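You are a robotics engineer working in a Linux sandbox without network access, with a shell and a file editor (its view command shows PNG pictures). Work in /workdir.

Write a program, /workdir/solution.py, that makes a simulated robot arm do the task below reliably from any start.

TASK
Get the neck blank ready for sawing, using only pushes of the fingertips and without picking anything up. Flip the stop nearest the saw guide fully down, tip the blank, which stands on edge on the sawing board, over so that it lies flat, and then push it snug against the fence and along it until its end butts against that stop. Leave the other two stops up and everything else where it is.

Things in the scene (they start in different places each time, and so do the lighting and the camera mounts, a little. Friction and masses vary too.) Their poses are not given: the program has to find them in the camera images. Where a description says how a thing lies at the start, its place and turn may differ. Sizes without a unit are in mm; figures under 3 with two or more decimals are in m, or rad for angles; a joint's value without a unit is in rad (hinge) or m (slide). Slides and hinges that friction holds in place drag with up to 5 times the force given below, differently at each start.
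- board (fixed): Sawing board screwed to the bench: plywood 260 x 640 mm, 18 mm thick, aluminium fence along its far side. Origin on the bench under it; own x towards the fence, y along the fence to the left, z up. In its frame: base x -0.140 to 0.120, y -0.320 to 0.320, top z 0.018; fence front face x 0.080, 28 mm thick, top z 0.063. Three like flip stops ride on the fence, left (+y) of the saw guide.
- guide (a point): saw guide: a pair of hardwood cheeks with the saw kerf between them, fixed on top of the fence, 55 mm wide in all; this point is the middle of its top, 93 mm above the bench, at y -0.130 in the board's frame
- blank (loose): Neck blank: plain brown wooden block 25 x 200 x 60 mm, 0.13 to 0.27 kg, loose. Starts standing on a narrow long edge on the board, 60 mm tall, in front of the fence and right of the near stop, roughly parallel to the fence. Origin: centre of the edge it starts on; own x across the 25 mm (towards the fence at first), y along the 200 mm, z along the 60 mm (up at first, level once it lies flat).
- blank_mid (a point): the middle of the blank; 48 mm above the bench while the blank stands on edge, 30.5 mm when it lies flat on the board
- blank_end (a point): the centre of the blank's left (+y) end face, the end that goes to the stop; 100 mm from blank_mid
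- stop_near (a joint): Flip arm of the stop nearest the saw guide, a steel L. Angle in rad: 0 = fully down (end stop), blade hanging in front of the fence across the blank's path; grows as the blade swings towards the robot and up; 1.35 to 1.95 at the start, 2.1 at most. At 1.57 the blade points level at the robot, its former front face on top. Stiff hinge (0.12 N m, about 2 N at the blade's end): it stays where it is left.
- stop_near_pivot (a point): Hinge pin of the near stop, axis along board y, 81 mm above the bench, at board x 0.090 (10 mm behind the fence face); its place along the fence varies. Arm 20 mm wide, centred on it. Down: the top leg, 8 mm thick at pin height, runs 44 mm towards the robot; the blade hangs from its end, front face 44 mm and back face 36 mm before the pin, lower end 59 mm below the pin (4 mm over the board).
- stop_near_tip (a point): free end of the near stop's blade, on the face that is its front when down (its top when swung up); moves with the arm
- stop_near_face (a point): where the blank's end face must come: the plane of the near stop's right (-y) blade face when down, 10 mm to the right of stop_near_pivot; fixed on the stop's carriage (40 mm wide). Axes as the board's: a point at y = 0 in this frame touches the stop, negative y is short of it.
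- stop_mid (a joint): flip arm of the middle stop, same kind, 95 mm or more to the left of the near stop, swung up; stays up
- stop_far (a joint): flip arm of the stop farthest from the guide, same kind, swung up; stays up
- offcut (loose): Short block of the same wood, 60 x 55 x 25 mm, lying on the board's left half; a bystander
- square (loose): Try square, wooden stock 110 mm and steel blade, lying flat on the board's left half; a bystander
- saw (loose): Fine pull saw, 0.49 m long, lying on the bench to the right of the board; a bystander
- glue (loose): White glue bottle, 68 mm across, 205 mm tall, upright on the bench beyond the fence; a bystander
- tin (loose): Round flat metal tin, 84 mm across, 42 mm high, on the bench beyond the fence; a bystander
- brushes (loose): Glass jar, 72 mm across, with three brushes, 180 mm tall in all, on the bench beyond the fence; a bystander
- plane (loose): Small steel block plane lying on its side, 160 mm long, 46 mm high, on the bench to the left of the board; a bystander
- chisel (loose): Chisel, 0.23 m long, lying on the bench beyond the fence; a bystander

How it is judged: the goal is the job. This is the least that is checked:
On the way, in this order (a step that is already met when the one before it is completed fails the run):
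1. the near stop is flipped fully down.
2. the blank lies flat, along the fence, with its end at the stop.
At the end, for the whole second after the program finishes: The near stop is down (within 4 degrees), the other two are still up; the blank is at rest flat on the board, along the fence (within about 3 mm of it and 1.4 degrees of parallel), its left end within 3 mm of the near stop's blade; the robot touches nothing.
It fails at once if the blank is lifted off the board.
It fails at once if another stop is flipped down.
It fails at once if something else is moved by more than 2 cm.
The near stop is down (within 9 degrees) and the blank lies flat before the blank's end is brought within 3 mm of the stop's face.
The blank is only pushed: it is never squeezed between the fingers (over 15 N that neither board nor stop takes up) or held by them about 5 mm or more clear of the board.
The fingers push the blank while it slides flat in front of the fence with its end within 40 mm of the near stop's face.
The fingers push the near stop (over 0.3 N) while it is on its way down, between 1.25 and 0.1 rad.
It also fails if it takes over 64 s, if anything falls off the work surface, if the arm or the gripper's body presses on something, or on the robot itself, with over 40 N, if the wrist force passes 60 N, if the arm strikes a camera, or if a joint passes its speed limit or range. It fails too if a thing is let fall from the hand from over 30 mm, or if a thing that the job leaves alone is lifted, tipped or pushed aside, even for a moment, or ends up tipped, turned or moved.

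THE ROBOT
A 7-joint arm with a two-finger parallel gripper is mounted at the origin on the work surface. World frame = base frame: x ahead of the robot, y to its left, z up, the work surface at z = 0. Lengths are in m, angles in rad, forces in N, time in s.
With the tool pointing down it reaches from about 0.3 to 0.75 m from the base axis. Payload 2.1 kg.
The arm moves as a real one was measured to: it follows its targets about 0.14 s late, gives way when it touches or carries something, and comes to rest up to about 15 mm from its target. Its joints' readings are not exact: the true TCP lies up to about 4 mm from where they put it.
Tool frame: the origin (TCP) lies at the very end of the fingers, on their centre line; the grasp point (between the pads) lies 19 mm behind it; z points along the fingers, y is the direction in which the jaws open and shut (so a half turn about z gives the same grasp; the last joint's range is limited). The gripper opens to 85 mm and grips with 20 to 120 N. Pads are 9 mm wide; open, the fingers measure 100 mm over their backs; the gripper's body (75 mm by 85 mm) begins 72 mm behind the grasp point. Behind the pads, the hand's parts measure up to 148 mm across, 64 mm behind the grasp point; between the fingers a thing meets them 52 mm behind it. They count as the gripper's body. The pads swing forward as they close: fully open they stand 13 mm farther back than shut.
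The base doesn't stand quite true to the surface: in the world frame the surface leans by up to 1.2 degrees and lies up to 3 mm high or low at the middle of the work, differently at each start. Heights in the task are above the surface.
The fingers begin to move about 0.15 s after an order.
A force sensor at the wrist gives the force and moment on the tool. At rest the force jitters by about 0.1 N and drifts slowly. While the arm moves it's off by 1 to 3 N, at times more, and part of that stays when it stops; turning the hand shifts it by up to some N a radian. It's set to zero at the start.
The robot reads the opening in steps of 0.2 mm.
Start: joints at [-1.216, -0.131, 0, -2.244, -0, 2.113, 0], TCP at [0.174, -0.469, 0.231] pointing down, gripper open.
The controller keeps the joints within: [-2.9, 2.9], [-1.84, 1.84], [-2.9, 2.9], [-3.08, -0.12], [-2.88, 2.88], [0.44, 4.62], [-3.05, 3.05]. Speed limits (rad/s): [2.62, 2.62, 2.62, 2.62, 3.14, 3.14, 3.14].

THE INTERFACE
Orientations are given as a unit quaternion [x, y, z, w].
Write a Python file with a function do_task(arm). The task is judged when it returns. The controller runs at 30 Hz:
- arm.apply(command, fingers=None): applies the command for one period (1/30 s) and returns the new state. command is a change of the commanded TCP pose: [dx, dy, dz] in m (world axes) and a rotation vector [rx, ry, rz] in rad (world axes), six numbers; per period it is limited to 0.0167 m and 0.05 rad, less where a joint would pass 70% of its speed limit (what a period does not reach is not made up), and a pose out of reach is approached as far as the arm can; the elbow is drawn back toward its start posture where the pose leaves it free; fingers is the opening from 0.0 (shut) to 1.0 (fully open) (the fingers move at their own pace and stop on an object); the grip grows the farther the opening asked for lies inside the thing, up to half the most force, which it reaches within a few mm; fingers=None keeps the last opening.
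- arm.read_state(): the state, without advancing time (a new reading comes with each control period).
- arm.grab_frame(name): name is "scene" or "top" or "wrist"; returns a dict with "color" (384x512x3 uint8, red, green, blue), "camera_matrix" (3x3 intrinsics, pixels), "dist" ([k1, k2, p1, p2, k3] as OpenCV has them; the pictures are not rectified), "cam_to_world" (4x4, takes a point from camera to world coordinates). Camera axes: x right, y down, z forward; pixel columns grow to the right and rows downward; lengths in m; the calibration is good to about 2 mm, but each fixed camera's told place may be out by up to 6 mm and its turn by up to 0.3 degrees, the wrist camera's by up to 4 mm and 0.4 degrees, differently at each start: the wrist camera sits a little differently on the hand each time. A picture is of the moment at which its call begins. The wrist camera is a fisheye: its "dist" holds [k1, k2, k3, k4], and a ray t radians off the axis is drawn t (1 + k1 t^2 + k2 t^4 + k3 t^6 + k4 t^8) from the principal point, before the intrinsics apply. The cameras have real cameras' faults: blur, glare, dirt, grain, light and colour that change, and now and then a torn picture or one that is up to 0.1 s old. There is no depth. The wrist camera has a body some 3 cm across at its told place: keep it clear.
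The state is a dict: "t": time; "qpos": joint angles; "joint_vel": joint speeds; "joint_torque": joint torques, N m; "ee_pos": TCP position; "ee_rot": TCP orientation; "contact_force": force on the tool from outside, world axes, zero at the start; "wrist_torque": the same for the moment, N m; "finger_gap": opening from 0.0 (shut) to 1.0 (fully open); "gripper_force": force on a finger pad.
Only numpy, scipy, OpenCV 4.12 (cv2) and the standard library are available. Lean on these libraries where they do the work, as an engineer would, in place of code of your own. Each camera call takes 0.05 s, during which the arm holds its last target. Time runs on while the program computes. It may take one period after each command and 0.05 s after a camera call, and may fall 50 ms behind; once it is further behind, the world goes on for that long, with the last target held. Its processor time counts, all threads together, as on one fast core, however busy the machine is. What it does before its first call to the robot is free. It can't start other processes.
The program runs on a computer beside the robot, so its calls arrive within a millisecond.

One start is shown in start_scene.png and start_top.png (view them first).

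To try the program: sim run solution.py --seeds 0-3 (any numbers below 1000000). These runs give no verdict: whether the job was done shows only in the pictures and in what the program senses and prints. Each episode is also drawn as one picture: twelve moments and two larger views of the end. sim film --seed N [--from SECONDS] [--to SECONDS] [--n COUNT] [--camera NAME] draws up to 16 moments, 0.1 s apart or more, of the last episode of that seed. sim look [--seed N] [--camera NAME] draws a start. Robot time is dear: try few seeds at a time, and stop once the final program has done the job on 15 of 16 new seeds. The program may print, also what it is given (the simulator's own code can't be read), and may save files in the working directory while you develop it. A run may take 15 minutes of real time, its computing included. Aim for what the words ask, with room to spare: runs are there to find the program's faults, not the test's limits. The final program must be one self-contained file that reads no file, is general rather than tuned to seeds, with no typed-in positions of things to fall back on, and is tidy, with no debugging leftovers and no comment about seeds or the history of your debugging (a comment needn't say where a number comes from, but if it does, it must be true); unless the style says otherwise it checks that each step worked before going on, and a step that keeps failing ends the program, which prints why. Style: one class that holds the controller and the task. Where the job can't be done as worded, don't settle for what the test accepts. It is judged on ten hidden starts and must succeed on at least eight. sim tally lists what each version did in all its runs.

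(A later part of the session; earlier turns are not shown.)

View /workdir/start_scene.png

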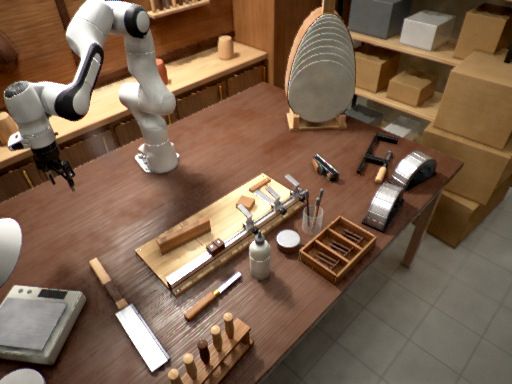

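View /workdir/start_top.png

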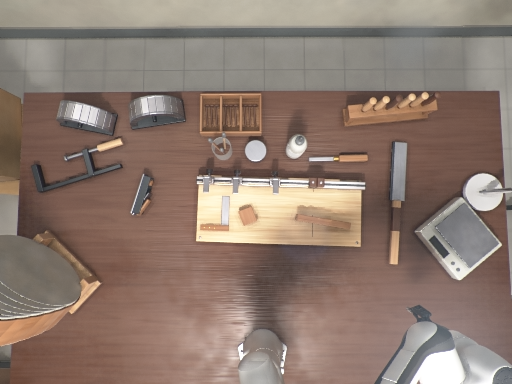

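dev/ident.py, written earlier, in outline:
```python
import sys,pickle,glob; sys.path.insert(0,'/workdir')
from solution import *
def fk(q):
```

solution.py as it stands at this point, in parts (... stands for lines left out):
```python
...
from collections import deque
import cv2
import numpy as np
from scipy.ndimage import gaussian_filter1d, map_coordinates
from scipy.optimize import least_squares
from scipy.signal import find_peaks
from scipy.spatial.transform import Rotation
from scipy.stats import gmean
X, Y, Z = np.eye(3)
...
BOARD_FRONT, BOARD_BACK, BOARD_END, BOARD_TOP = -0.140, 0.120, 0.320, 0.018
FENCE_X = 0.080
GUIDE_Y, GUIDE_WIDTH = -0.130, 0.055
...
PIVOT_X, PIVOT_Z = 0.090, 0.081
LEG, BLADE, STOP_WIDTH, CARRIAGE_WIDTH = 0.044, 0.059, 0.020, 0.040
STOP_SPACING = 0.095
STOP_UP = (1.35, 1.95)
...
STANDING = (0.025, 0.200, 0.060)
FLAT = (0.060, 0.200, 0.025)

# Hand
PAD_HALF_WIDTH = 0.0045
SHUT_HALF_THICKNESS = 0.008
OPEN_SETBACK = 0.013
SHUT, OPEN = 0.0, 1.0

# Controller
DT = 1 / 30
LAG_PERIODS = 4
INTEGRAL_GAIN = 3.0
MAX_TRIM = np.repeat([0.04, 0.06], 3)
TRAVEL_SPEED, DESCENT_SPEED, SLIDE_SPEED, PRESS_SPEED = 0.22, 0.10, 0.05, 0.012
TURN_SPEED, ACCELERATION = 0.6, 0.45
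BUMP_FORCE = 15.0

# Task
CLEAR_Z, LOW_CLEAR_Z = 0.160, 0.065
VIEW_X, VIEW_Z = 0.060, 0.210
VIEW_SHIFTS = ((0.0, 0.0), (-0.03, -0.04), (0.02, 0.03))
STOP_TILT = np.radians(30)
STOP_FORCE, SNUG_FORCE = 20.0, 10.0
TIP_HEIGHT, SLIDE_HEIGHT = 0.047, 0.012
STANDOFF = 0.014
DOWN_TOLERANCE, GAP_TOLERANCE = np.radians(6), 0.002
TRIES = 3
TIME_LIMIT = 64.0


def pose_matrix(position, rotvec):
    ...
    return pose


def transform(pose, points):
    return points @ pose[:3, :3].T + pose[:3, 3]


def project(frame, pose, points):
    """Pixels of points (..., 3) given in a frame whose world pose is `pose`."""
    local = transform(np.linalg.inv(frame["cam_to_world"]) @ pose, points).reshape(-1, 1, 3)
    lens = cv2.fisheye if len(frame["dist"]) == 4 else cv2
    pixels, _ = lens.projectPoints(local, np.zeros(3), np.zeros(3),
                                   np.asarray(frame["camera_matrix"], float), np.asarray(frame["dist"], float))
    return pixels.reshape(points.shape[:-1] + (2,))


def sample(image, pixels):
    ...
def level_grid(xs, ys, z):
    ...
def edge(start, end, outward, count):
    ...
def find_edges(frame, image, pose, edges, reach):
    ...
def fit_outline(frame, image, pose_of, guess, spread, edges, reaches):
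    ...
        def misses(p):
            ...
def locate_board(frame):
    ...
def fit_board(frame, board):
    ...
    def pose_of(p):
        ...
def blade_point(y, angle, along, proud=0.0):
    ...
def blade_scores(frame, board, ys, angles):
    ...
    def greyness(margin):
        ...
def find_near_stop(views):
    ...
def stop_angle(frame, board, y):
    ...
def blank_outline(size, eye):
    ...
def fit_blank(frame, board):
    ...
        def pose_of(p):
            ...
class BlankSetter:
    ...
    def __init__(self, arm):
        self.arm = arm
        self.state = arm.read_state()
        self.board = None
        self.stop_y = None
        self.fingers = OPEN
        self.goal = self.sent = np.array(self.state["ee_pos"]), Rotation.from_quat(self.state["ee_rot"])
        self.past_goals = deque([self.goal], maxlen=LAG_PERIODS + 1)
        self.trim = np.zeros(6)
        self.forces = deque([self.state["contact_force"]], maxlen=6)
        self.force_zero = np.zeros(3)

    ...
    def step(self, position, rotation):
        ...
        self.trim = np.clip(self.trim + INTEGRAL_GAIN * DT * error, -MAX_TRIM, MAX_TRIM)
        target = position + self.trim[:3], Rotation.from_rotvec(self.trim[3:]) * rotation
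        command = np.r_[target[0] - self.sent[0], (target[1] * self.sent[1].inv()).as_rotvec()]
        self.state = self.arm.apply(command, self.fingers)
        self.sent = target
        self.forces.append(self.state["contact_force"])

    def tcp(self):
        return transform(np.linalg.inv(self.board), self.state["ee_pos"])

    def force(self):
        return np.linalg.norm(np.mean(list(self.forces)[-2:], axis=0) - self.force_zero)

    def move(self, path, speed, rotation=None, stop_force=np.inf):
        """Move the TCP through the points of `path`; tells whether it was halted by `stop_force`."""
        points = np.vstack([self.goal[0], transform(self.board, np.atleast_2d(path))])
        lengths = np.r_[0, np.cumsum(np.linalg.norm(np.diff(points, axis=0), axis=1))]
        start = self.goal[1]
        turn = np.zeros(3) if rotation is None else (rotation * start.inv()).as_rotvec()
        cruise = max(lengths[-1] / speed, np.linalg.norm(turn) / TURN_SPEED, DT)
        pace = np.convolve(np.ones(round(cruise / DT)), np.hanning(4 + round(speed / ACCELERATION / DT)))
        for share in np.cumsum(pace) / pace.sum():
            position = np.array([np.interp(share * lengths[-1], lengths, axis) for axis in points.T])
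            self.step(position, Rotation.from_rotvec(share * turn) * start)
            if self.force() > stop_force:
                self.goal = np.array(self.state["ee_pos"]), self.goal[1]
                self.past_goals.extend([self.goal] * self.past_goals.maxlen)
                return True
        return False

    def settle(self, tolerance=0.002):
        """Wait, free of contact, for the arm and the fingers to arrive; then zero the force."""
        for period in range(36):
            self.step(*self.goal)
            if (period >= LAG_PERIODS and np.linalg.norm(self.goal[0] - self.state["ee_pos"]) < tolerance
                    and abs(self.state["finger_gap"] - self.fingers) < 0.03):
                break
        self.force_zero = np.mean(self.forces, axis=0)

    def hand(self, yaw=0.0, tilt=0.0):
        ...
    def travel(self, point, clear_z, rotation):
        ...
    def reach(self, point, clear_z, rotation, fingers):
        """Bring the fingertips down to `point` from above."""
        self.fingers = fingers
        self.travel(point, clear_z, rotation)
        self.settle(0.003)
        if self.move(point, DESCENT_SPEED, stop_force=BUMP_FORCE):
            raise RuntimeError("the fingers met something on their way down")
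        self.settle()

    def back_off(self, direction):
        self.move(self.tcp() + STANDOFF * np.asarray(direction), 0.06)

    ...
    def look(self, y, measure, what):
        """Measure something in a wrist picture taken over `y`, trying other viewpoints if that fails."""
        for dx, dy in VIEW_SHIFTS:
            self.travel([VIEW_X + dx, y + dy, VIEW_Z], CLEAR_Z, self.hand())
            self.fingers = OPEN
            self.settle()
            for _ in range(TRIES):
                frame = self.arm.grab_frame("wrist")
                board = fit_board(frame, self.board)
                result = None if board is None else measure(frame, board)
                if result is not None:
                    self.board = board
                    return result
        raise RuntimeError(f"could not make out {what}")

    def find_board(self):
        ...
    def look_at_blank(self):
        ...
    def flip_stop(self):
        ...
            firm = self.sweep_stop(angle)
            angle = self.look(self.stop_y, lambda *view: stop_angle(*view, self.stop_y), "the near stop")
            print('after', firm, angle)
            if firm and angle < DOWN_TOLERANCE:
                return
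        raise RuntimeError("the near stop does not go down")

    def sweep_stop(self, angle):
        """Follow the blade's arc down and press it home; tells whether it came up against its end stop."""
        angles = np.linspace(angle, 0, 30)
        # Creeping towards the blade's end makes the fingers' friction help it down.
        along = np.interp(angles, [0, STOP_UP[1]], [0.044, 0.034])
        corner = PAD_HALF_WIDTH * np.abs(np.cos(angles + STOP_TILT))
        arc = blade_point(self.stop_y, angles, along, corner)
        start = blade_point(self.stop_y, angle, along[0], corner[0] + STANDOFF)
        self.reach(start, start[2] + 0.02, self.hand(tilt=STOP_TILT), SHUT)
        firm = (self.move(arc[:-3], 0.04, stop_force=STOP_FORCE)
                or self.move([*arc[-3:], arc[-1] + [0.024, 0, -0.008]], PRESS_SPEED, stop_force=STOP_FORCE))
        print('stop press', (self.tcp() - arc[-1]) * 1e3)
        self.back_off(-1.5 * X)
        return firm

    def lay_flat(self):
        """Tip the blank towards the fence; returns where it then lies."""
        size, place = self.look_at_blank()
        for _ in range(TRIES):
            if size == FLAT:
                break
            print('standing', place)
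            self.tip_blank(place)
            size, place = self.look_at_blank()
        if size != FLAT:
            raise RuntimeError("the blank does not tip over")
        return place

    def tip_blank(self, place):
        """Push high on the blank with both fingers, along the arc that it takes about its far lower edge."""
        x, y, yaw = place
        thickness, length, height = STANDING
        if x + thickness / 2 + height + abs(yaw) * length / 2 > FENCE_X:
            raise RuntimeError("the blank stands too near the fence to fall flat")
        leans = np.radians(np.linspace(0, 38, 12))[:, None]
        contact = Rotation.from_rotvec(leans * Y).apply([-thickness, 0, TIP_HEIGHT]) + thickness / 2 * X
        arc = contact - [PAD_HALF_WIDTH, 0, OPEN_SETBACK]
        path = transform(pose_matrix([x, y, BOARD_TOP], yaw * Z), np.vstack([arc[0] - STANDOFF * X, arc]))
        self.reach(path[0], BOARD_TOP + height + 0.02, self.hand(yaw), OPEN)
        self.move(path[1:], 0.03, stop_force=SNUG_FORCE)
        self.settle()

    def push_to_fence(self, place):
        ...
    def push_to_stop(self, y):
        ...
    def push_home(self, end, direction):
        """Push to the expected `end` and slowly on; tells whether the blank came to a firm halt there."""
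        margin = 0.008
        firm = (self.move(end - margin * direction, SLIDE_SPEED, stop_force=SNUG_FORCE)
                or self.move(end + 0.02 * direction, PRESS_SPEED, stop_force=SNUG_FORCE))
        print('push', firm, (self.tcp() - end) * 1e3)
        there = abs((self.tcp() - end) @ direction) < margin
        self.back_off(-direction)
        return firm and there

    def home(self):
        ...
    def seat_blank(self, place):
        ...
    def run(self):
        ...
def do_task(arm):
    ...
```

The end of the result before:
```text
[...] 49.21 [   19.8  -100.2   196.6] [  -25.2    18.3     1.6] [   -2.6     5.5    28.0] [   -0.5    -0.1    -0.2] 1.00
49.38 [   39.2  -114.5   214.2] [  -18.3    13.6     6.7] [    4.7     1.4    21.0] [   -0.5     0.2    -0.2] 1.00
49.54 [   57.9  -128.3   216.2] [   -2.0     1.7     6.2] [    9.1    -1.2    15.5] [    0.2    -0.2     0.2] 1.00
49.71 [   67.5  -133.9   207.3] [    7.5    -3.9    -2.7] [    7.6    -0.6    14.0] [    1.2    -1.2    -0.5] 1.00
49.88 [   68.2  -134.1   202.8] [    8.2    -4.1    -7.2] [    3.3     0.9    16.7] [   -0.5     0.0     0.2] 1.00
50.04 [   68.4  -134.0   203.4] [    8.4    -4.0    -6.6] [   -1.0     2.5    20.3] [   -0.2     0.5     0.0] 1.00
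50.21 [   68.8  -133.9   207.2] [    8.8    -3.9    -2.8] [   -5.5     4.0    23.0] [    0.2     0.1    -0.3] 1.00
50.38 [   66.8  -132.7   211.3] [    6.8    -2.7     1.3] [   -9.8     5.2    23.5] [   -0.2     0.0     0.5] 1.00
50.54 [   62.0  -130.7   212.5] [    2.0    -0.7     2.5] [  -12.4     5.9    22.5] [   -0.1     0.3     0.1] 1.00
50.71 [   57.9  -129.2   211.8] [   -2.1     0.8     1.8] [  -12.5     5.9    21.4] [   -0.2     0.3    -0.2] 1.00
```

```bash
cd /workdir; cat > dev/fake.py <<'E'
"""Offline stand-in for the arm, identified from my own logs, for tuning the controller."""
import sys,pickle,glob; sys.path[:0]=['/workdir','/workdir/dev']
import numpy as np
from scipy.spatial.transform import Rotation
from ident import fk,jac
Kq=np.diag([40,30,50,25,35,25,10.]);Kx=np.diag([400,400,400,15,15,15.]);Dq=np.diag([4,6,5,5,3,2,1.]);Dx=np.diag([37,37,37,2,2,2.])
MS=[4.97,.65,3.23,3.59,1.23,1.67,.74]; COM=[(0,0,-.05),(0,-.03,0),(.027,.039,-.066),(-.053,.104,.027),(-.012,.041,-.038),(.06,-.014,-.01),(.01,0,.06)]
Q0=np.array([-1.216,-.1318,0,-2.244,0,2.1125,0])
def tcp(q):
    T=fk(q)[-1]; return T[:3,3]+.298*T[:3,2],Rotation.from_matrix(T[:3,:3])
def mass(q):
    Ts=fk(q);M=np.eye(7)*.12
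    for i,m,c in list(zip(range(7),MS,COM))+[(6,1.3,(0,0,.17))]:
        p=(Ts[i]@np.r_[c,1])[:3]; z=Ts[:,:3,2]; J=np.vstack([np.cross(z,p-Ts[:,:3,3]).T,z.T]); J[:,i+1:]=0
        M+=m*J[:3].T@J[:3]+.005*m*J[3:].T@J[3:]
    return M
class Fake:
    def __init__(s,scale=1):
        s.f=np.array([.9,1.95,.5,1.35,.7,.3,.4])*scale; s.q=Q0.copy(); s.qc=Q0.copy(); s.v=np.zeros(7); s.z=np.zeros(7); s.t=0; s.g=1.; s.old=s.qc.copy()
        s.p,s.r=tcp(s.q); s.off=Rotation.from_quat([0.8208,-0.5712,0,0]); s.off=s.r.inv()*s.off
    def read_state(s):
        p,r=tcp(s.q); return dict(t=s.t,qpos=s.q.copy(),joint_vel=s.v.copy(),ee_pos=p,ee_rot=(r*s.off).as_quat(),contact_force=np.zeros(3),finger_gap=s.g)
    def apply(s,c,f=None):
        s.p=s.p+c[:3]; s.r=Rotation.from_rotvec(c[3:])*s.r; old=s.qc.copy()
        for k in range(2):
            p,r=tcp(s.qc); J=jac(s.qc,p); P=np.linalg.pinv(J)
            s.qc=s.qc+P@np.r_[s.p-p,(s.r*r.inv()).as_rotvec()]+(k==0)*.03*(np.eye(7)-P@J)@(Q0-s.qc)
        if f is not None: s.g+=np.clip(f-s.g,-.058,.058)
        T=fk(s.q)[-1]; J=jac(s.q,T[:3,3]+.107*T[:3,2]); K=Kq+J.T@Kx@J; D=Dq+J.T@Dx@J; Mi=np.linalg.inv(mass(s.q)); n=33; h=1/30/n
        for i in range(n):
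            qc=old if i<n*.4 else s.qc
            s.z=np.clip(s.z+s.v*h/.0008,-1,1)
            s.v=s.v+h*Mi@(K@(qc-s.q)-D@s.v-s.f*s.z+np.array([0,1.1,0,-.2,0,-.2,0])*min(1,s.t)); s.q=s.q+h*s.v
        s.t+=1/30; return s.read_state()
if __name__=='__main__':
    np.set_printoptions(precision=2,suppress=True,linewidth=170)
    L=pickle.load(open(sorted(glob.glob('data/p1*'))[1],'rb'))['L']; a=Fake(); s=a.read_state(); p,r=s['ee_pos'],Rotation.from_quat(s['ee_rot'])
    for i,(c,q,real) in enumerate(L):
        q=Rotation.from_quat(q); s=a.apply(np.r_[c-p,(q*r.inv()).as_rotvec()]); p,r=c,q
        if i%10==0: print(i,(real['ee_pos']-c)*1e3,(s['ee_pos']-c)*1e3,real['qpos']-s['qpos'])
    L=pickle.load(open('data/r_0.478_0.041.pkl','rb'))['L']
    for s,*_ in L[::5]:
        if 6<s['t']<13.5: print(round(s['t'],2),s['qpos'],s['joint_vel'])
E
python3 dev/fake.py
```

```text
0 [-0.16 -0.19 -0.  ] [-0.14 -0.2   0.44] [-0.  0. -0.  0.  0. -0.  0.]
10 [-11.45 -15.87  -1.44] [ -9.79 -16.23   0.39] [ 0.  0. -0. -0. -0.  0.  0.]
20 [-17.41 -29.87  -5.49] [-12.58 -29.74  -4.05] [-0.   -0.   -0.01 -0.01 -0.    0.    0.  ]
30 [-20.98 -33.61  -3.08] [-13.87 -31.23  -3.14] [ 0.   -0.01 -0.02 -0.01 -0.01 -0.    0.01]
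40 [-22.86 -32.81  -2.33] [-14.65 -27.89  -2.65] [ 0.02 -0.01 -0.03 -0.01 -0.02  0.    0.01]
50 [-27.92 -27.57  -0.98] [-20.71 -21.35  -2.24] [ 0.05 -0.01 -0.06 -0.01 -0.02  0.    0.01]
60 [-29.9  -19.09   1.91] [-27.36 -14.05   1.93] [ 0.09  0.   -0.1  -0.01 -0.02  0.    0.02]
70 [-19.73  -8.06   0.2 ] [-19.3   -5.86   1.25] [ 0.14  0.01 -0.14 -0.   -0.01  0.    0.01]
80 [-5.59  4.39 -2.32] [-7.98  1.74 -0.9 ] [ 0.18  0.01 -0.17  0.   -0.01  0.01  0.01]
90 [-4.16  2.85 -2.37] [-6.89  1.6  -1.  ] [ 0.21  0.01 -0.21  0.   -0.01  0.01  0.01]
100 [-4.08  3.09 -2.09] [-6.89  1.56 -0.99] [ 0.24  0.01 -0.24  0.   -0.01  0.01  0.01]
110 [ -4.3  -16.37  -0.48] [ -7.09 -16.41   0.11] [ 0.28  0.01 -0.28  0.   -0.02  0.01  0.01]
120 [ -3.   -29.12   1.67] [ -5.54 -25.8    2.48] [ 0.32  0.02 -0.33  0.   -0.02  0.    0.01]
130 [ -7.52 -19.69   0.65] [ -9.62 -16.78   2.06] [ 0.36  0.02 -0.36  0.   -0.01  0.    0.  ]
140 [-8.31  1.29 -1.26] [-10.    -1.08   0.23] [ 0.39  0.02 -0.39  0.01 -0.01  0.    0.  ]
150 [-6.76 -0.12 -1.67] [-8.61 -1.17 -0.49] [ 0.42  0.01 -0.42  0.01 -0.01  0.    0.  ]
160 [-6.74  0.12 -1.57] [-8.53 -1.24 -0.44] [ 0.45  0.01 -0.45  0.01 -0.01  0.    0.  ]
170 [1.83 1.41 2.23] [0.65 0.13 3.43] [ 0.47  0.02 -0.47  0.01 -0.01 -0.    0.  ]
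180 [17.31  2.95 -4.92] [16.47  8.7  -4.19] [ 0.49  0.02 -0.49  0.01 -0.08 -0.01  0.04]
190 [15.12  0.74 -4.9 ] [14.27  8.96 -5.41] [ 0.47  0.03 -0.48  0.   -0.21  0.    0.14]
200 [ 6.39 -1.84 -7.86] [ 7.74  5.36 -7.54] [ 0.44  0.03 -0.47 -0.01 -0.27  0.02  0.17]
210 [ 5.41 -2.17 -7.02] [ 7.44  3.98 -6.81] [ 0.44  0.03 -0.47 -0.02 -0.27  0.02  0.17]
220 [ 5.38 -1.75 -6.86] [ 7.5   4.36 -6.33] [ 0.45  0.03 -0.47 -0.02 -0.27  0.02  0.17]
6.12 [-0.12  0.02  0.21 -2.12 -0.01  2.13  0.  ] [ 0.04  0.   -0.02 -0.    0.   -0.    0.  ]
6.29 [-0.11  0.02  0.2  -2.12 -0.01  2.13  0.  ] [ 0.08 -0.   -0.05 -0.02  0.    0.   -0.01]
6.46 [-0.1   0.02  0.19 -2.14 -0.01  2.17 -0.  ] [ 0.08 -0.11 -0.06 -0.28  0.05  0.48 -0.06]
6.62 [-0.08 -0.02  0.18 -2.22  0.    2.29 -0.02] [ 0.09 -0.27 -0.06 -0.67  0.12  0.97 -0.08]
6.79 [-0.07 -0.07  0.18 -2.35  0.02  2.47 -0.03] [ 0.11 -0.36 -0.05 -0.86  0.13  1.16 -0.06]
6.96 [-0.05 -0.13  0.17 -2.5   0.04  2.67 -0.03] [ 0.12 -0.3  -0.05 -0.84  0.12  1.2  -0.03]
7.12 [-0.03 -0.17  0.16 -2.62  0.06  2.87 -0.04] [ 0.13 -0.13 -0.05 -0.68  0.1   1.15 -0.02]
7.29 [-0.01 -0.17  0.15 -2.71  0.07  3.03 -0.04] [ 0.09  0.   -0.05 -0.38  0.02  0.71 -0.  ]
7.46 [ 0.   -0.17  0.15 -2.75  0.07  3.1  -0.04] [ 0.    0.   -0.01 -0.04  0.    0.11  0.  ]
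7.62 [ 0.   -0.17  0.15 -2.75  0.07  3.1  -0.04] [ 0.    0.   -0.    0.03  0.   -0.   -0.  ]
7.79 [ 0.   -0.17  0.15 -2.74  0.07  3.1  -0.04] [-0.    0.   -0.    0.06 -0.   -0.04  0.  ]
7.96 [ 0.   -0.17  0.15 -2.73  0.07  3.09 -0.04] [-0.    0.05  0.    0.08 -0.03 -0.08  0.  ]
8.12 [ 0.   -0.16  0.15 -2.71  0.06  3.08 -0.04] [ 0.    0.08 -0.01  0.07 -0.07 -0.03  0.04]
8.29 [ 0.   -0.14  0.14 -2.7   0.05  3.08 -0.03] [-0.    0.07 -0.02  0.04 -0.07 -0.    0.07]
8.46 [ 0.   -0.13  0.14 -2.7   0.04  3.08 -0.02] [ 0.    0.05 -0.02  0.   -0.09  0.    0.09]
8.62 [ 0.   -0.12  0.14 -2.7   0.01  3.08  0.01] [-0.01  0.16  0.   -0.   -0.21  0.16  0.19]
8.79 [-0.   -0.09  0.14 -2.7  -0.02  3.12  0.03] [-0.04  0.18  0.   -0.   -0.12  0.17  0.09]
8.96 [-0.01 -0.07  0.14 -2.7  -0.03  3.14  0.04] [-0.    0.06 -0.02 -0.   -0.03  0.07  0.01]
9.12 [-0.01 -0.07  0.13 -2.7  -0.03  3.14  0.04] [-0.    0.   -0.02 -0.   -0.    0.02 -0.  ]
9.29 [-0.01 -0.07  0.13 -2.7  -0.03  3.14  0.04] [ 0.   -0.   -0.01  0.   -0.    0.01 -0.  ]
9.46 [-0.01 -0.07  0.13 -2.7  -0.03  3.14  0.04] [ 0. -0. -0. -0. -0.  0. -0.]
9.62 [-0.01 -0.07  0.13 -2.7  -0.03  3.14  0.04] [-0. -0. -0. -0. -0.  0.  0.]
9.79 [-0.01 -0.07  0.13 -2.7  -0.03  3.14  0.04] [ 0.02 -0.03 -0.01 -0.01  0.    0.    0.  ]
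9.96 [-0.   -0.07  0.13 -2.7  -0.03  3.14  0.04] [ 0.03 -0.05 -0.02 -0.03  0.   -0.    0.  ]
10.12 [ 0.   -0.08  0.12 -2.71 -0.03  3.14  0.04] [ 0.01 -0.03 -0.01 -0.04 -0.01  0.   -0.  ]
10.29 [ 0.   -0.08  0.12 -2.72 -0.04  3.15  0.04] [ 0.    0.    0.   -0.05 -0.09  0.02  0.08]
10.46 [ 0.   -0.08  0.12 -2.73 -0.06  3.16  0.07] [-0.06  0.    0.04 -0.08 -0.21  0.1   0.19]
10.62 [-0.03 -0.08  0.14 -2.74 -0.1   3.18  0.1 ] [-0.27  0.06  0.2  -0.08 -0.25  0.15  0.2 ]
10.79 [-0.1  -0.07  0.2  -2.75 -0.15  3.21  0.14] [-0.62  0.01  0.55 -0.06 -0.33  0.18  0.28]
10.96 [-0.26 -0.07  0.36 -2.76 -0.18  3.24  0.17] [-1.36 -0.    1.38 -0.05  0.    0.15 -0.  ]
11.12 [-0.47 -0.07  0.6  -2.77 -0.08  3.25  0.11] [-0.45  0.    0.62 -0.06  0.62 -0.01 -0.5 ]
11.29 [-0.39 -0.07  0.52 -2.78 -0.09  3.25  0.1 ] [ 1.14  0.04 -1.28  0.   -0.45  0.    0.24]
11.46 [-0.15 -0.06  0.25 -2.78 -0.14  3.25  0.13] [ 1.63  0.02 -1.68 -0.    0.01 -0.01  0.  ]
11.62 [ 0.04 -0.06  0.06 -2.78 -0.14  3.24  0.13] [ 0.55  0.   -0.56 -0.01  0.   -0.07  0.  ]
11.79 [ 0.07 -0.06  0.02 -2.78 -0.14  3.23  0.13] [ 0.   -0.04 -0.   -0.03  0.   -0.09 -0.  ]
11.96 [ 0.08 -0.08  0.02 -2.78 -0.14  3.19  0.13] [ 0.12 -0.18 -0.11  0.    0.   -0.48 -0.03]
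12.12 [ 0.11 -0.12 -0.01 -2.77 -0.12  3.07  0.11] [ 0.23 -0.31 -0.15  0.23  0.25 -1.01 -0.21]
12.29 [ 0.14 -0.17 -0.02 -2.69 -0.08  2.86  0.07] [ 0.14 -0.19 -0.06  0.72  0.21 -1.38 -0.18]
12.46 [ 0.16 -0.17 -0.03 -2.55 -0.05  2.63  0.05] [ 0.05  0.03 -0.01  0.9   0.15 -1.36 -0.13]
12.62 [ 0.16 -0.15 -0.03 -2.4  -0.03  2.42  0.03] [ 0.01  0.29  0.    0.92  0.1  -1.19 -0.09]
12.79 [ 0.16 -0.08 -0.03 -2.25 -0.02  2.24  0.02] [-0.    0.55  0.    0.9   0.06 -0.89 -0.05]
12.96 [ 0.16  0.02 -0.03 -2.12 -0.01  2.14  0.02] [ 0.    0.52  0.    0.6   0.03 -0.39 -0.02]
13.12 [ 0.16  0.08 -0.03 -2.06 -0.01  2.1   0.01] [-0.    0.21 -0.    0.15  0.   -0.04  0.  ]
13.29 [ 0.16  0.09 -0.03 -2.05 -0.01  2.1   0.01] [-0.   -0.01 -0.   -0.   -0.    0.    0.  ]
13.46 [ 0.16  0.08 -0.03 -2.05 -0.01  2.1   0.01] [-0.   -0.07 -0.   -0.01  0.   -0.    0.  ]
```

```bash
cd /workdir; cat > dev/sing.py <<'E'
from fake import *
from solution import blade_point
np.set_printoptions(precision=3,suppress=True,linewidth=190)
a=Fake()
def ik(p,r,q):
    for k in range(60):
        pp,rr=tcp(q); J=jac(q,pp); P=np.linalg.pinv(J)
        d=P@np.r_[p-pp,(r*(rr*a.off).inv()).as_rotvec()]; q=q+d*min(1,.2/np.abs(d).max())
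    return q
for tilt in 0,10,15,20,25,30:
  for th in 1.6,.8,0:
    o=[]
    for bx in .42,.45,.48,.51,.54:
        p=blade_point(0.0,th,.04)+[bx,0,0]; r=Rotation.from_euler('ZYX',[0,-np.radians(tilt),np.pi])
        q=ik(p,r,np.array([0,0,0,-2.2,0,2.2,0])); J=jac(q,p)
        o.append(f'{np.linalg.svd(J)[1][-1]:.3f} (q2 {q[1]:.2f} q4 {q[3]:.2f} q6 {q[5]:.2f})')
    print(tilt,th,*o)
E
cd dev; python3 sing.py; cd ..; python3 -c "
import cv2,numpy as np,pickle
d=pickle.load(open('data/p1_0.498_-0.062.pkl','rb'))
im=d['F'][0][1]['color'][210:384,120:340,::-1]; im2=d['F'][1][1]['color'][210:384,20:240,::-1]
im=(255*(np.vstack([im,im2])/255.)**.5).astype(np.uint8)
cv2.imwrite('m1.png',cv2.resize(im,None,fx=4,fy=4,interpolation=cv2.INTER_CUBIC))"; sim film --seed 1 --from 10 --to 11.5 --n 4 --camera scene
```

View /workdir/m1.png

```text
0 1.6 0.220 (q2 -0.06 q4 -2.46 q6 2.41) 0.215 (q2 0.02 q4 -2.36 q6 2.39) 0.208 (q2 0.10 q4 -2.26 q6 2.36) 0.200 (q2 0.18 q4 -2.15 q6 2.33) 0.190 (q2 0.26 q4 -2.04 q6 2.30)
0 0.8 0.223 (q2 -0.02 q4 -2.56 q6 2.53) 0.221 (q2 0.05 q4 -2.46 q6 2.51) 0.216 (q2 0.13 q4 -2.35 q6 2.48) 0.208 (q2 0.20 q4 -2.25 q6 2.45) 0.199 (q2 0.28 q4 -2.14 q6 2.41)
0 0 0.224 (q2 0.12 q4 -2.52 q6 2.64) 0.220 (q2 0.19 q4 -2.42 q6 2.61) 0.213 (q2 0.26 q4 -2.31 q6 2.57) 0.205 (q2 0.33 q4 -2.20 q6 2.53) 0.196 (q2 0.40 q4 -2.09 q6 2.48)
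10 1.6 0.219 (q2 -0.15 q4 -2.64 q6 2.66) 0.224 (q2 -0.07 q4 -2.54 q6 2.65) 0.221 (q2 0.01 q4 -2.44 q6 2.63) 0.216 (q2 0.09 q4 -2.34 q6 2.60) 0.208 (q2 0.16 q4 -2.24 q6 2.57)
10 0.8 0.192 (q2 -0.10 q4 -2.72 q6 2.80) 0.193 (q2 -0.02 q4 -2.63 q6 2.78) 0.201 (q2 0.05 q4 -2.53 q6 2.76) 0.213 (q2 0.12 q4 -2.43 q6 2.73) 0.216 (q2 0.19 q4 -2.33 q6 2.70)
10 0 0.138 (q2 0.07 q4 -2.68 q6 2.92) 0.157 (q2 0.13 q4 -2.58 q6 2.89) 0.178 (q2 0.20 q4 -2.48 q6 2.86) 0.199 (q2 0.26 q4 -2.38 q6 2.82) 0.213 (q2 0.33 q4 -2.28 q6 2.78)
15 1.6 0.195 (q2 -0.19 q4 -2.72 q6 2.79) 0.189 (q2 -0.10 q4 -2.63 q6 2.78) 0.190 (q2 -0.03 q4 -2.53 q6 2.77) 0.197 (q2 0.05 q4 -2.43 q6 2.74) 0.209 (q2 0.13 q4 -2.33 q6 2.72)
15 0.8 0.135 (q2 -0.12 q4 -2.80 q6 2.94) 0.133 (q2 -0.05 q4 -2.71 q6 2.92) 0.140 (q2 0.03 q4 -2.61 q6 2.90) 0.154 (q2 0.10 q4 -2.51 q6 2.87) 0.172 (q2 0.17 q4 -2.41 q6 2.84)
15 0 0.071 (q2 0.06 q4 -2.75 q6 3.08) 0.095 (q2 0.12 q4 -2.66 q6 3.04) 0.120 (q2 0.19 q4 -2.56 q6 3.01) 0.144 (q2 0.25 q4 -2.46 q6 2.97) 0.169 (q2 0.31 q4 -2.36 q6 2.93)
20 1.6 0.147 (q2 -0.21 q4 -2.80 q6 2.94) 0.135 (q2 -0.13 q4 -2.71 q6 2.93) 0.133 (q2 -0.05 q4 -2.61 q6 2.91) 0.139 (q2 0.03 q4 -2.51 q6 2.89) 0.153 (q2 0.10 q4 -2.41 q6 2.86)
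20 0.8 0.078 (q2 -0.13 q4 -2.87 q6 3.09) 0.069 (q2 -0.05 q4 -2.78 q6 3.08) 0.076 (q2 0.02 q4 -2.68 q6 3.05) 0.093 (q2 0.09 q4 -2.59 q6 3.03) 0.115 (q2 0.15 q4 -2.49 q6 2.99)
20 0 0.029 (q2 0.07 q4 -2.82 q6 3.24) 0.052 (q2 0.13 q4 -2.72 q6 3.20) 0.076 (q2 0.19 q4 -2.63 q6 3.16) 0.100 (q2 0.24 q4 -2.53 q6 3.12) 0.124 (q2 0.30 q4 -2.43 q6 3.08)
25 1.6 0.102 (q2 -0.22 q4 -2.87 q6 3.09) 0.082 (q2 -0.13 q4 -2.78 q6 3.08) 0.074 (q2 -0.05 q4 -2.68 q6 3.07) 0.080 (q2 0.02 q4 -2.59 q6 3.04) 0.095 (q2 0.09 q4 -2.49 q6 3.02)
25 0.8 0.043 (q2 -0.11 q4 -2.94 q6 3.26) 0.016 (q2 -0.04 q4 -2.84 q6 3.24) 0.016 (q2 0.03 q4 -2.75 q6 3.21) 0.041 (q2 0.09 q4 -2.66 q6 3.18) 0.067 (q2 0.15 q4 -2.56 q6 3.15)
25 0 0.072 (q2 0.10 q4 -2.87 q6 3.41) 0.071 (q2 0.15 q4 -2.78 q6 3.37) 0.076 (q2 0.21 q4 -2.69 q6 3.33) 0.087 (q2 0.26 q4 -2.59 q6 3.28) 0.103 (q2 0.31 q4 -2.49 q6 3.24)
30 1.6 0.070 (q2 -0.20 q4 -2.93 q6 3.25) 0.043 (q2 -0.12 q4 -2.84 q6 3.24) 0.019 (q2 -0.05 q4 -2.75 q6 3.23) 0.022 (q2 0.03 q4 -2.65 q6 3.20) 0.044 (q2 0.09 q4 -2.56 q6 3.17)
30 0.8 0.069 (q2 -0.08 q4 -2.99 q6 3.44) 0.057 (q2 -0.01 q4 -2.90 q6 3.41) 0.049 (q2 0.05 q4 -2.81 q6 3.38) 0.050 (q2 0.11 q4 -2.71 q6 3.35) 0.059 (q2 0.17 q4 -2.62 q6 3.31)
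30 0 0.116 (q2 0.16 q4 -2.91 q6 3.59) 0.112 (q2 0.20 q4 -2.82 q6 3.55) 0.109 (q2 0.24 q4 -2.73 q6 3.50) 0.109 (q2 0.29 q4 -2.64 q6 3.45) 0.112 (q2 0.33 q4 -2.55 q6 3.40)
picture: /workdir/pics/part_0_1.png
```

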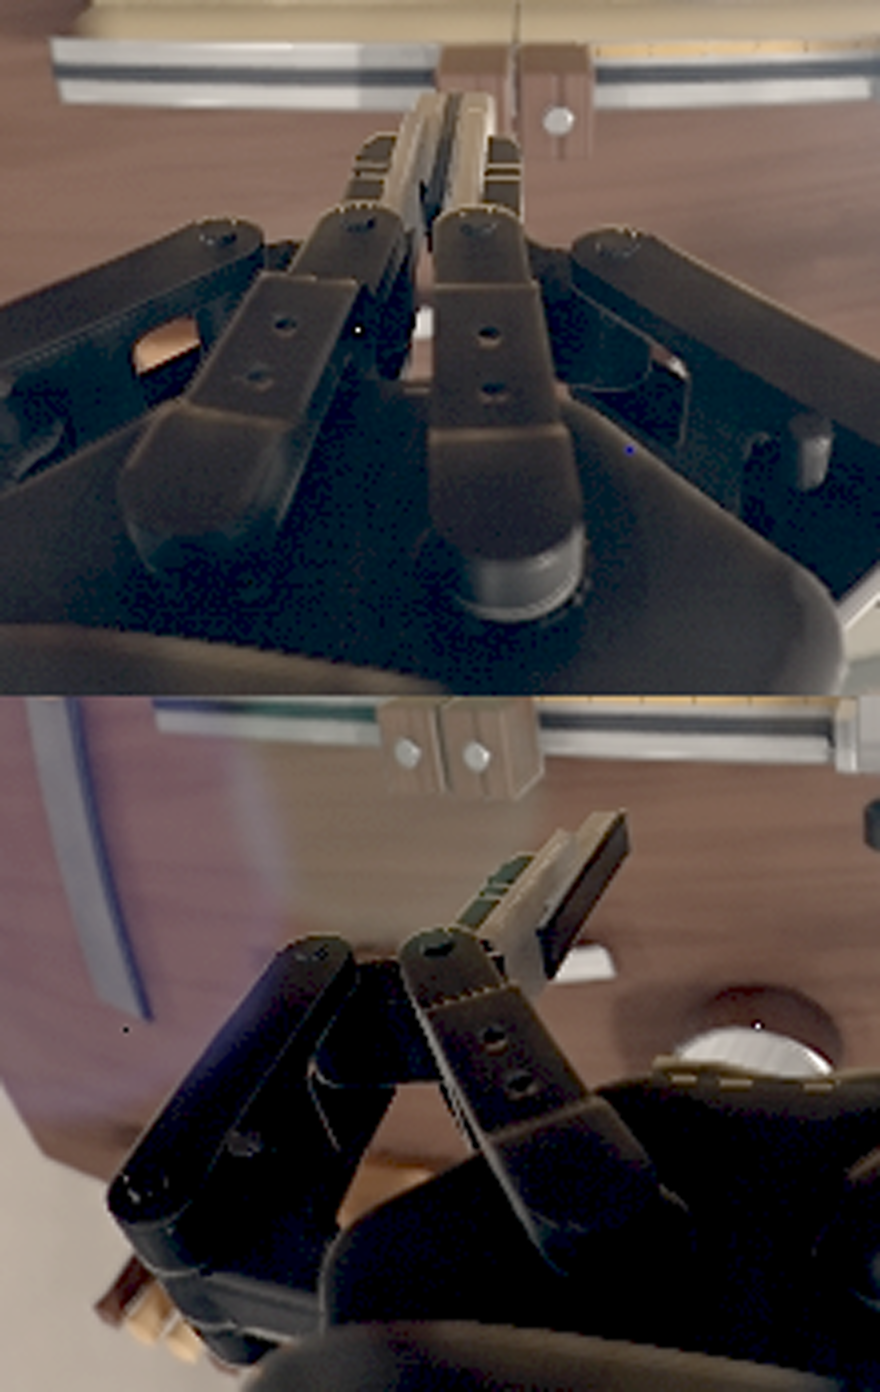

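```bash
cd /workdir; python3 - <<'E'
s=open('solution.py').read()
a=s.index('# Controller\n'); b=s.index('# Task\n')
s=s[:a]+'''# Arm: modified Denavit-Hartenberg rows (a, d, alpha), and a spring and friction model fitted to its motion
LINKS = [(0, 0.333, 0), (0, 0, -np.pi / 2), (0, 0.316, np.pi / 2), (0.0825, 0, np.pi / 2),
         (-0.0825, 0.384, -np.pi / 2), (0, 0, np.pi / 2), (0.088, 0.107, np.pi / 2)]
JOINT_STIFFNESS = np.diag([40.0, 30, 50, 25, 35, 25, 10])
FLANGE_STIFFNESS = np.diag([400.0, 400, 400, 15, 15, 15])
JOINT_FRICTION = np.array([0.8, 1.75, 0.2, 1.2, 0.55, 0.2, 0.35])
FRICTION_TRAVEL = 0.002

# Controller
DT = 1 / 30
LAG_PERIODS = 3
INTEGRAL_GAIN, MAX_TRIM = 1.5, 0.04
MAX_COMMAND = np.repeat([0.009, 0.028], 3)
TRAVEL_SPEED, DESCENT_SPEED, SLIDE_SPEED, PRESS_SPEED = 0.20, 0.08, 0.05, 0.012
TURN_SPEED, ACCELERATION = 0.5, 0.3
TOUCH_FORCE, BUMP_FORCE = 3.0, 15.0

'''+s[b:]
s=s.replace('''def project(frame''','''def jacobians(joints, tcp):
    """The arm's Jacobians at its flange and at the TCP."""
    pose, poses = np.eye(4), []
    for (a, d, alpha), angle in zip(LINKS, joints):
        pose = pose @ pose_matrix(a * X, alpha * X) @ pose_matrix(d * Z, angle * Z)
        poses.append(pose)
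    axes, origins = np.array(poses)[:, :3, 2], np.array(poses)[:, :3, 3]
    return [np.vstack([np.cross(axes, point - origins).T, axes.T]) for point in (origins[-1], tcp)]


def project(frame''')
a=s.index('        self.past_goals = deque'); b=s.index('    def tcp(self)')
s=s[:a]+'''        self.past_goals = deque([self.goal[0]], maxlen=LAG_PERIODS + 1)
        self.trim = self.free_trim = np.zeros(3)
        self.drag = np.zeros(7)
        self.forces = deque([self.state["contact_force"]], maxlen=6)
        self.force_zero = np.zeros(3)

    # Control

    def step(self, position, rotation):
        """One period towards a world pose, leading by the joints' friction and trimming what error is left."""
        self.past_goals.append(position)
        correction = INTEGRAL_GAIN * DT * (self.past_goals[0] - self.state["ee_pos"])
        self.trim = np.clip(self.trim + correction, -MAX_TRIM, MAX_TRIM)
        if self.force() < TOUCH_FORCE:
            self.free_trim = self.trim
        advance = np.r_[position - self.goal[0] + correction, (rotation * self.goal[1].inv()).as_rotvec()]
        self.goal = position, rotation

        flange, tool = jacobians(self.state["qpos"], self.state["ee_pos"])
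        turning = tool.T @ np.linalg.solve(tool @ tool.T + 0.05 ** 2 * np.eye(6), advance)
        self.drag = np.clip(self.drag + np.clip(turning / FRICTION_TRAVEL, -0.6, 0.6), -1, 1)
        stiffness = JOINT_STIFFNESS + flange.T @ FLANGE_STIFFNESS @ flange
        lead = tool @ np.linalg.solve(stiffness, JOINT_FRICTION * self.drag)

        command = np.r_[position + self.trim + lead[:3] - self.sent[0],
                        (Rotation.from_rotvec(lead[3:]) * rotation * self.sent[1].inv()).as_rotvec()]
        command = np.clip(command, -MAX_COMMAND, MAX_COMMAND)
        self.sent = self.sent[0] + command[:3], Rotation.from_rotvec(command[3:]) * self.sent[1]
        self.state = self.arm.apply(command, self.fingers)
        self.forces.append(self.state["contact_force"])

'''+s[b:]
s=s.replace('''                self.past_goals.extend([self.goal] * self.past_goals.maxlen)
''','''                self.past_goals.extend([self.goal[0]] * self.past_goals.maxlen)
                self.trim = self.free_trim
''')
open('solution.py','w').write(s)
E
cat > dev/tune.py <<'E'
from fake import *
import solution as S
from solution import X,Y,Z,blade_point
np.set_printoptions(precision=1,suppress=True,linewidth=190)
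def trial(scale,show=False):
    a=Fake(scale); b=S.BlankSetter(a); b.board=S.pose_matrix([.478,.04,0],.1*Z); E=[]; ap=a.apply
    def tap(c,f):
        s=ap(c,f); E.append(b.board[:3,:3].T@(s['ee_pos']-b.past_goals[0])*1e3); return s
    a.apply=tap; out=[]
    def mark(n):
        e=np.array(E); out.append(f'{n} {len(e)/30:.1f}s {np.abs(e).max(0)} zmin {e[:,2].min():.1f}'); E.clear()
    b.travel([.06,-.13,.21],.16,b.hand()); b.settle(); mark('view')
    b.reach([.06,.02,.145],.16,b.hand(tilt=.1),0); mark('reach')
    th=np.linspace(1.6,0,30); b.move(blade_point(.02,th,np.linspace(.034,.046,30)),.04,b.hand(tilt=.35)); mark('arc')
    b.travel([.06,-.13,.21],.16,b.hand()); b.settle(); mark('view')
    b.reach([-.06,-.17,.017],.065,b.hand(),1); mark('reach')
    b.move([.01,-.17,.017],.05); mark('push')
    b.back_off(-X); b.reach([.04,-.3,.03],.065,b.hand(),0); mark('reach')
    b.move([.046,-.2,.03],.05); mark('slide')
    print(' scale',scale,'total',round(a.t,1),*out,sep='\n    ' if show else ' | ')
if __name__=='__main__':
  for sc in .8,1,1.2: trial(sc,True)
E
cd dev; python3 tune.py
```

```text
 scale
    0.8
    total
    24.1
    view 4.0s [7.  5.5 2. ] zmin -2.0
    reach 3.0s [3.8 7.6 3.4] zmin -3.4
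    arc 3.3s [2.6 1.4 2.4] zmin -1.8
    view 2.6s [ 3.8  9.2 11.5] zmin -4.4
    reach 3.4s [6.7 2.5 7.7] zmin -7.7
    push 1.7s [2.  2.4 0.7] zmin -0.7
    reach 3.8s [ 4.4  6.9 10.2] zmin -5.9
    slide 2.3s [1.2 2.3 1.6] zmin -0.7
 scale
    1
    total
    26.2
    view 4.5s [7.1 6.2 2.1] zmin -2.1
    reach 3.1s [3.2 7.9 3.2] zmin -2.7
    arc 3.3s [2.9 2.6 2.4] zmin -2.4
    view 3.1s [ 5.   8.5 10.9] zmin -6.5
    reach 4.0s [7.7 2.6 5.8] zmin -5.8
    push 1.7s [2.6 1.4 2.3] zmin -1.3
    reach 4.3s [ 5.8  6.2 11. ] zmin -6.4
    slide 2.3s [1.8 2.4 1.6] zmin -1.6
 scale
    1.2
    total
    27.3
    view 4.7s [7.3 7.3 2.5] zmin -2.5
    reach 2.9s [3.4 8.  5.7] zmin -2.6
    arc 3.3s [3.6 4.  4.7] zmin -4.7
    view 3.4s [ 5.9  7.5 10.4] zmin -9.1
    reach 4.5s [8.7 2.3 5.6] zmin -5.6
    push 1.7s [2.9 2.1 4.2] zmin -2.2
    reach 4.6s [ 7.2  5.6 12.4] zmin -7.4
    slide 2.3s [3.5 2.7 1.9] zmin -1.9
```

```bash
cd /workdir; sed -i 's/^LAG_PERIODS = 3/LAG_PERIODS = 5/' solution.py; cd dev; sed -i 's/b.past_goals\[0\]/b.past_goals[-min(5,len(b.past_goals))]/; s/  for sc in .8,1,1.2: trial(sc,True)/  for g in 1.5,2.5:\n    S.INTEGRAL_GAIN=g\n    for sc in .8,1,1.2: trial(sc)/' tune.py; python3 tune.py
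```

```text
 scale | 0.8 | total | 24.1 | view 4.0s [5.9 3.8 1.6] zmin -1.6 | reach 2.9s [3.1 6.5 1.9] zmin -1.9 | arc 3.3s [2.1 1.5 2. ] zmin -2.0 | view 2.7s [3.5 9.  6.1] zmin -2.4 | reach 3.7s [2.6 3.6 3.7] zmin -3.7 | push 1.7s [1.4 1.5 1.6] zmin -0.0 | reach 3.6s [3.2 5.7 6.1] zmin -4.3 | slide 2.3s [1.7 1.4 1.7] zmin -0.5
 scale | 1 | total | 24.3 | view 4.1s [5.9 3.8 2.1] zmin -2.1 | reach 3.1s [4.1 6.7 1.7] zmin -1.5 | arc 3.3s [2.4 2.6 1.9] zmin -1.9 | view 2.9s [4.6 8.3 5.1] zmin -2.4 | reach 3.2s [2.3 3.5 3.7] zmin -3.7 | push 1.7s [2.  2.9 1.9] zmin 0.1 | reach 3.8s [5.2 6.2 6.9] zmin -5.0 | slide 2.3s [2.2 1.2 1.2] zmin -1.2
 scale | 1.2 | total | 25.0 | view 4.1s [6.  3.8 2.6] zmin -2.6 | reach 3.0s [6.6 6.8 4. ] zmin -2.4 | arc 3.3s [3.2 3.9 3.8] zmin -3.8 | view 3.4s [5.5 7.2 4.3] zmin -4.2 | reach 3.6s [4.2 2.9 4.2] zmin -3.4 | push 1.7s [1.7 3.6 2.3] zmin -1.1 | reach 3.6s [6.8 6.2 8.5] zmin -6.0 | slide 2.3s [4.5 1.8 1.4] zmin -1.4
 scale | 0.8 | total | 22.9 | view 3.8s [4.9 3.4 1.5] zmin -1.5 | reach 2.7s [2.9 5.6 1.6] zmin -1.6 | arc 3.3s [1.9 1.2 1.8] zmin -1.8 | view 2.6s [3.3 8.3 5.4] zmin -1.9 | reach 3.1s [1.6 2.8 3. ] zmin -3.0 | push 1.7s [2.6 2.4 1.7] zmin -0.2 | reach 3.5s [3.6 6.2 6.1] zmin -4.5 | slide 2.3s [1.9 1.  2.1] zmin -0.3
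 scale | 1 | total | 23.3 | view 3.8s [5.  3.4 2. ] zmin -2.0 | reach 2.8s [3.9 6.  1.6] zmin -1.4 | arc 3.3s [1.9 2.2 1.7] zmin -1.7 | view 2.7s [4.6 7.8 5.3] zmin -2.3 | reach 3.1s [2.1 2.7 3.1] zmin -3.1 | push 1.7s [2.2 2.6 1.8] zmin -0.4 | reach 3.6s [5.3 6.3 7.2] zmin -5.0 | slide 2.3s [1.9 1.3 1.2] zmin -1.2
 scale | 1.2 | total | 23.8 | view 3.8s [5.3 3.5 2.5] zmin -2.5 | reach 2.9s [6.2 6.3 1.9] zmin -1.9 | arc 3.3s [2.4 3.7 3.5] zmin -3.5 | view 2.9s [5.9 7.  5.4] zmin -3.8 | reach 3.2s [4.  2.3 4.3] zmin -3.3 | push 1.7s [1.7 3.3 2.5] zmin -1.1 | reach 3.7s [6.9 5.9 9.1] zmin -5.4 | slide 2.3s [4.1 1.7 2. ] zmin -2.0
```

```bash
cd /workdir; python3 - <<'E'
s=open('solution.py').read()
s=s.replace("INTEGRAL_GAIN, MAX_TRIM = 1.5","INTEGRAL_GAIN, MAX_TRIM = 2.2")
s=s.replace("STOP_TILT = np.radians(30)\nSTOP_FORCE, SNUG_FORCE = 20.0, 10.0","STOP_TILT = np.radians(20)\nSTOP_FORCE, SNUG_FORCE = 22.0, 9.0")
a=s.index('    def sweep_stop'); b=s.index('    def lay_flat')
s=s[:a]+'''    def sweep_stop(self, angle):
        """Follow the blade's arc down and press it home; tells whether it came up against its end stop."""
        angles = np.linspace(angle, 0, 30)
        # Creeping towards the blade's end makes the fingers' friction help it down instead of jamming it.
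        along = np.interp(angles, [0, STOP_UP[1]], [0.046, 0.030])
        # The hand leans to keep its knuckles off the blade; leaning early would bring the arm near a singularity.
        tilts = np.interp(angles, [0, STOP_UP[0]], [STOP_TILT, 0])
        corner = PAD_HALF_WIDTH * np.abs(np.cos(angles + tilts))
        arc = blade_point(self.stop_y, angles, along, corner)
        start = blade_point(self.stop_y, angle, along[0] - 0.003, corner[0] + STANDOFF)
        self.reach(start, start[2] + 0.01, self.hand(tilt=tilts[0]), SHUT)
        firm = (self.move(arc[:-2], SWEEP_SPEED, self.hand(tilt=STOP_TILT), STOP_FORCE)
                or self.move([*arc[-2:], arc[-1] + [0.028, 0, -0.008]], PRESS_SPEED, stop_force=STOP_FORCE))
        print('stop press', (self.tcp() - arc[-1]) * 1e3)
        there = self.tcp()[0] > arc[-1, 0] - REACH_TOLERANCE and self.tcp()[2] < arc[-1, 2] + 2 * REACH_TOLERANCE
        self.back_off(-1.5 * X)
        return firm and there

'''+s[b:]
s=s.replace("TRAVEL_SPEED, DESCENT_SPEED, SLIDE_SPEED, PRESS_SPEED = 0.20, 0.08, 0.05, 0.012","TRAVEL_SPEED, DESCENT_SPEED = 0.20, 0.08\nSLIDE_SPEED, SWEEP_SPEED, PRESS_SPEED = 0.05, 0.035, 0.015")
s=s.replace("STANDOFF = 0.014","STANDOFF, REACH_TOLERANCE = 0.015, 0.009")
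s=s.replace('''        margin = 0.008
''','').replace("margin * direction","REACH_TOLERANCE * direction").replace("@ direction) < margin","@ direction) < REACH_TOLERANCE")
s=s.replace("self.move(path[1:], 0.03,","self.move(path[1:], SWEEP_SPEED,")
s=s.replace('''        self.move(self.tcp() + STANDOFF * np.asarray(direction), 0.06)
''','''        self.move(self.tcp() + STANDOFF * direction, SLIDE_SPEED)
''')
s=s.replace("def settle(self, tolerance=0.002)","def settle(self, tolerance=0.0025)").replace("self.settle(0.003)","self.settle(0.004)")
s=s.replace('''            self.fingers = OPEN
            self.settle()
''','''            self.settle(0.006)
''').replace('''        for dx, dy in VIEW_SHIFTS:
''','''        self.fingers = OPEN
        for dx, dy in VIEW_SHIFTS:
''')
s=s.replace('''                    and abs(self.state["finger_gap"]''','''                    and np.abs(self.state["joint_vel"]).max() < 0.06
                    and abs(self.state["finger_gap"]''')
open('solution.py','w').write(s)
E
grep -n "def look(" -A16 solution.py
```

```text
374:    def look(self, y, measure, what):
375-        """Measure something in a wrist picture taken over `y`, trying other viewpoints if that fails."""
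376-        self.fingers = OPEN
377-        for dx, dy in VIEW_SHIFTS:
378-            self.travel([VIEW_X + dx, y + dy, VIEW_Z], CLEAR_Z, self.hand())
379-            self.settle(0.006)
380-            for _ in range(TRIES):
381-                frame = self.arm.grab_frame("wrist")
382-                board = fit_board(frame, self.board)
383-                result = None if board is None else measure(frame, board)
384-                if result is not None:
385-                    self.board = board
386-                    return result
387-        raise RuntimeError(f"could not make out {what}")
388-
389-    def find_board(self):
390-        for _ in range(TRIES):
```

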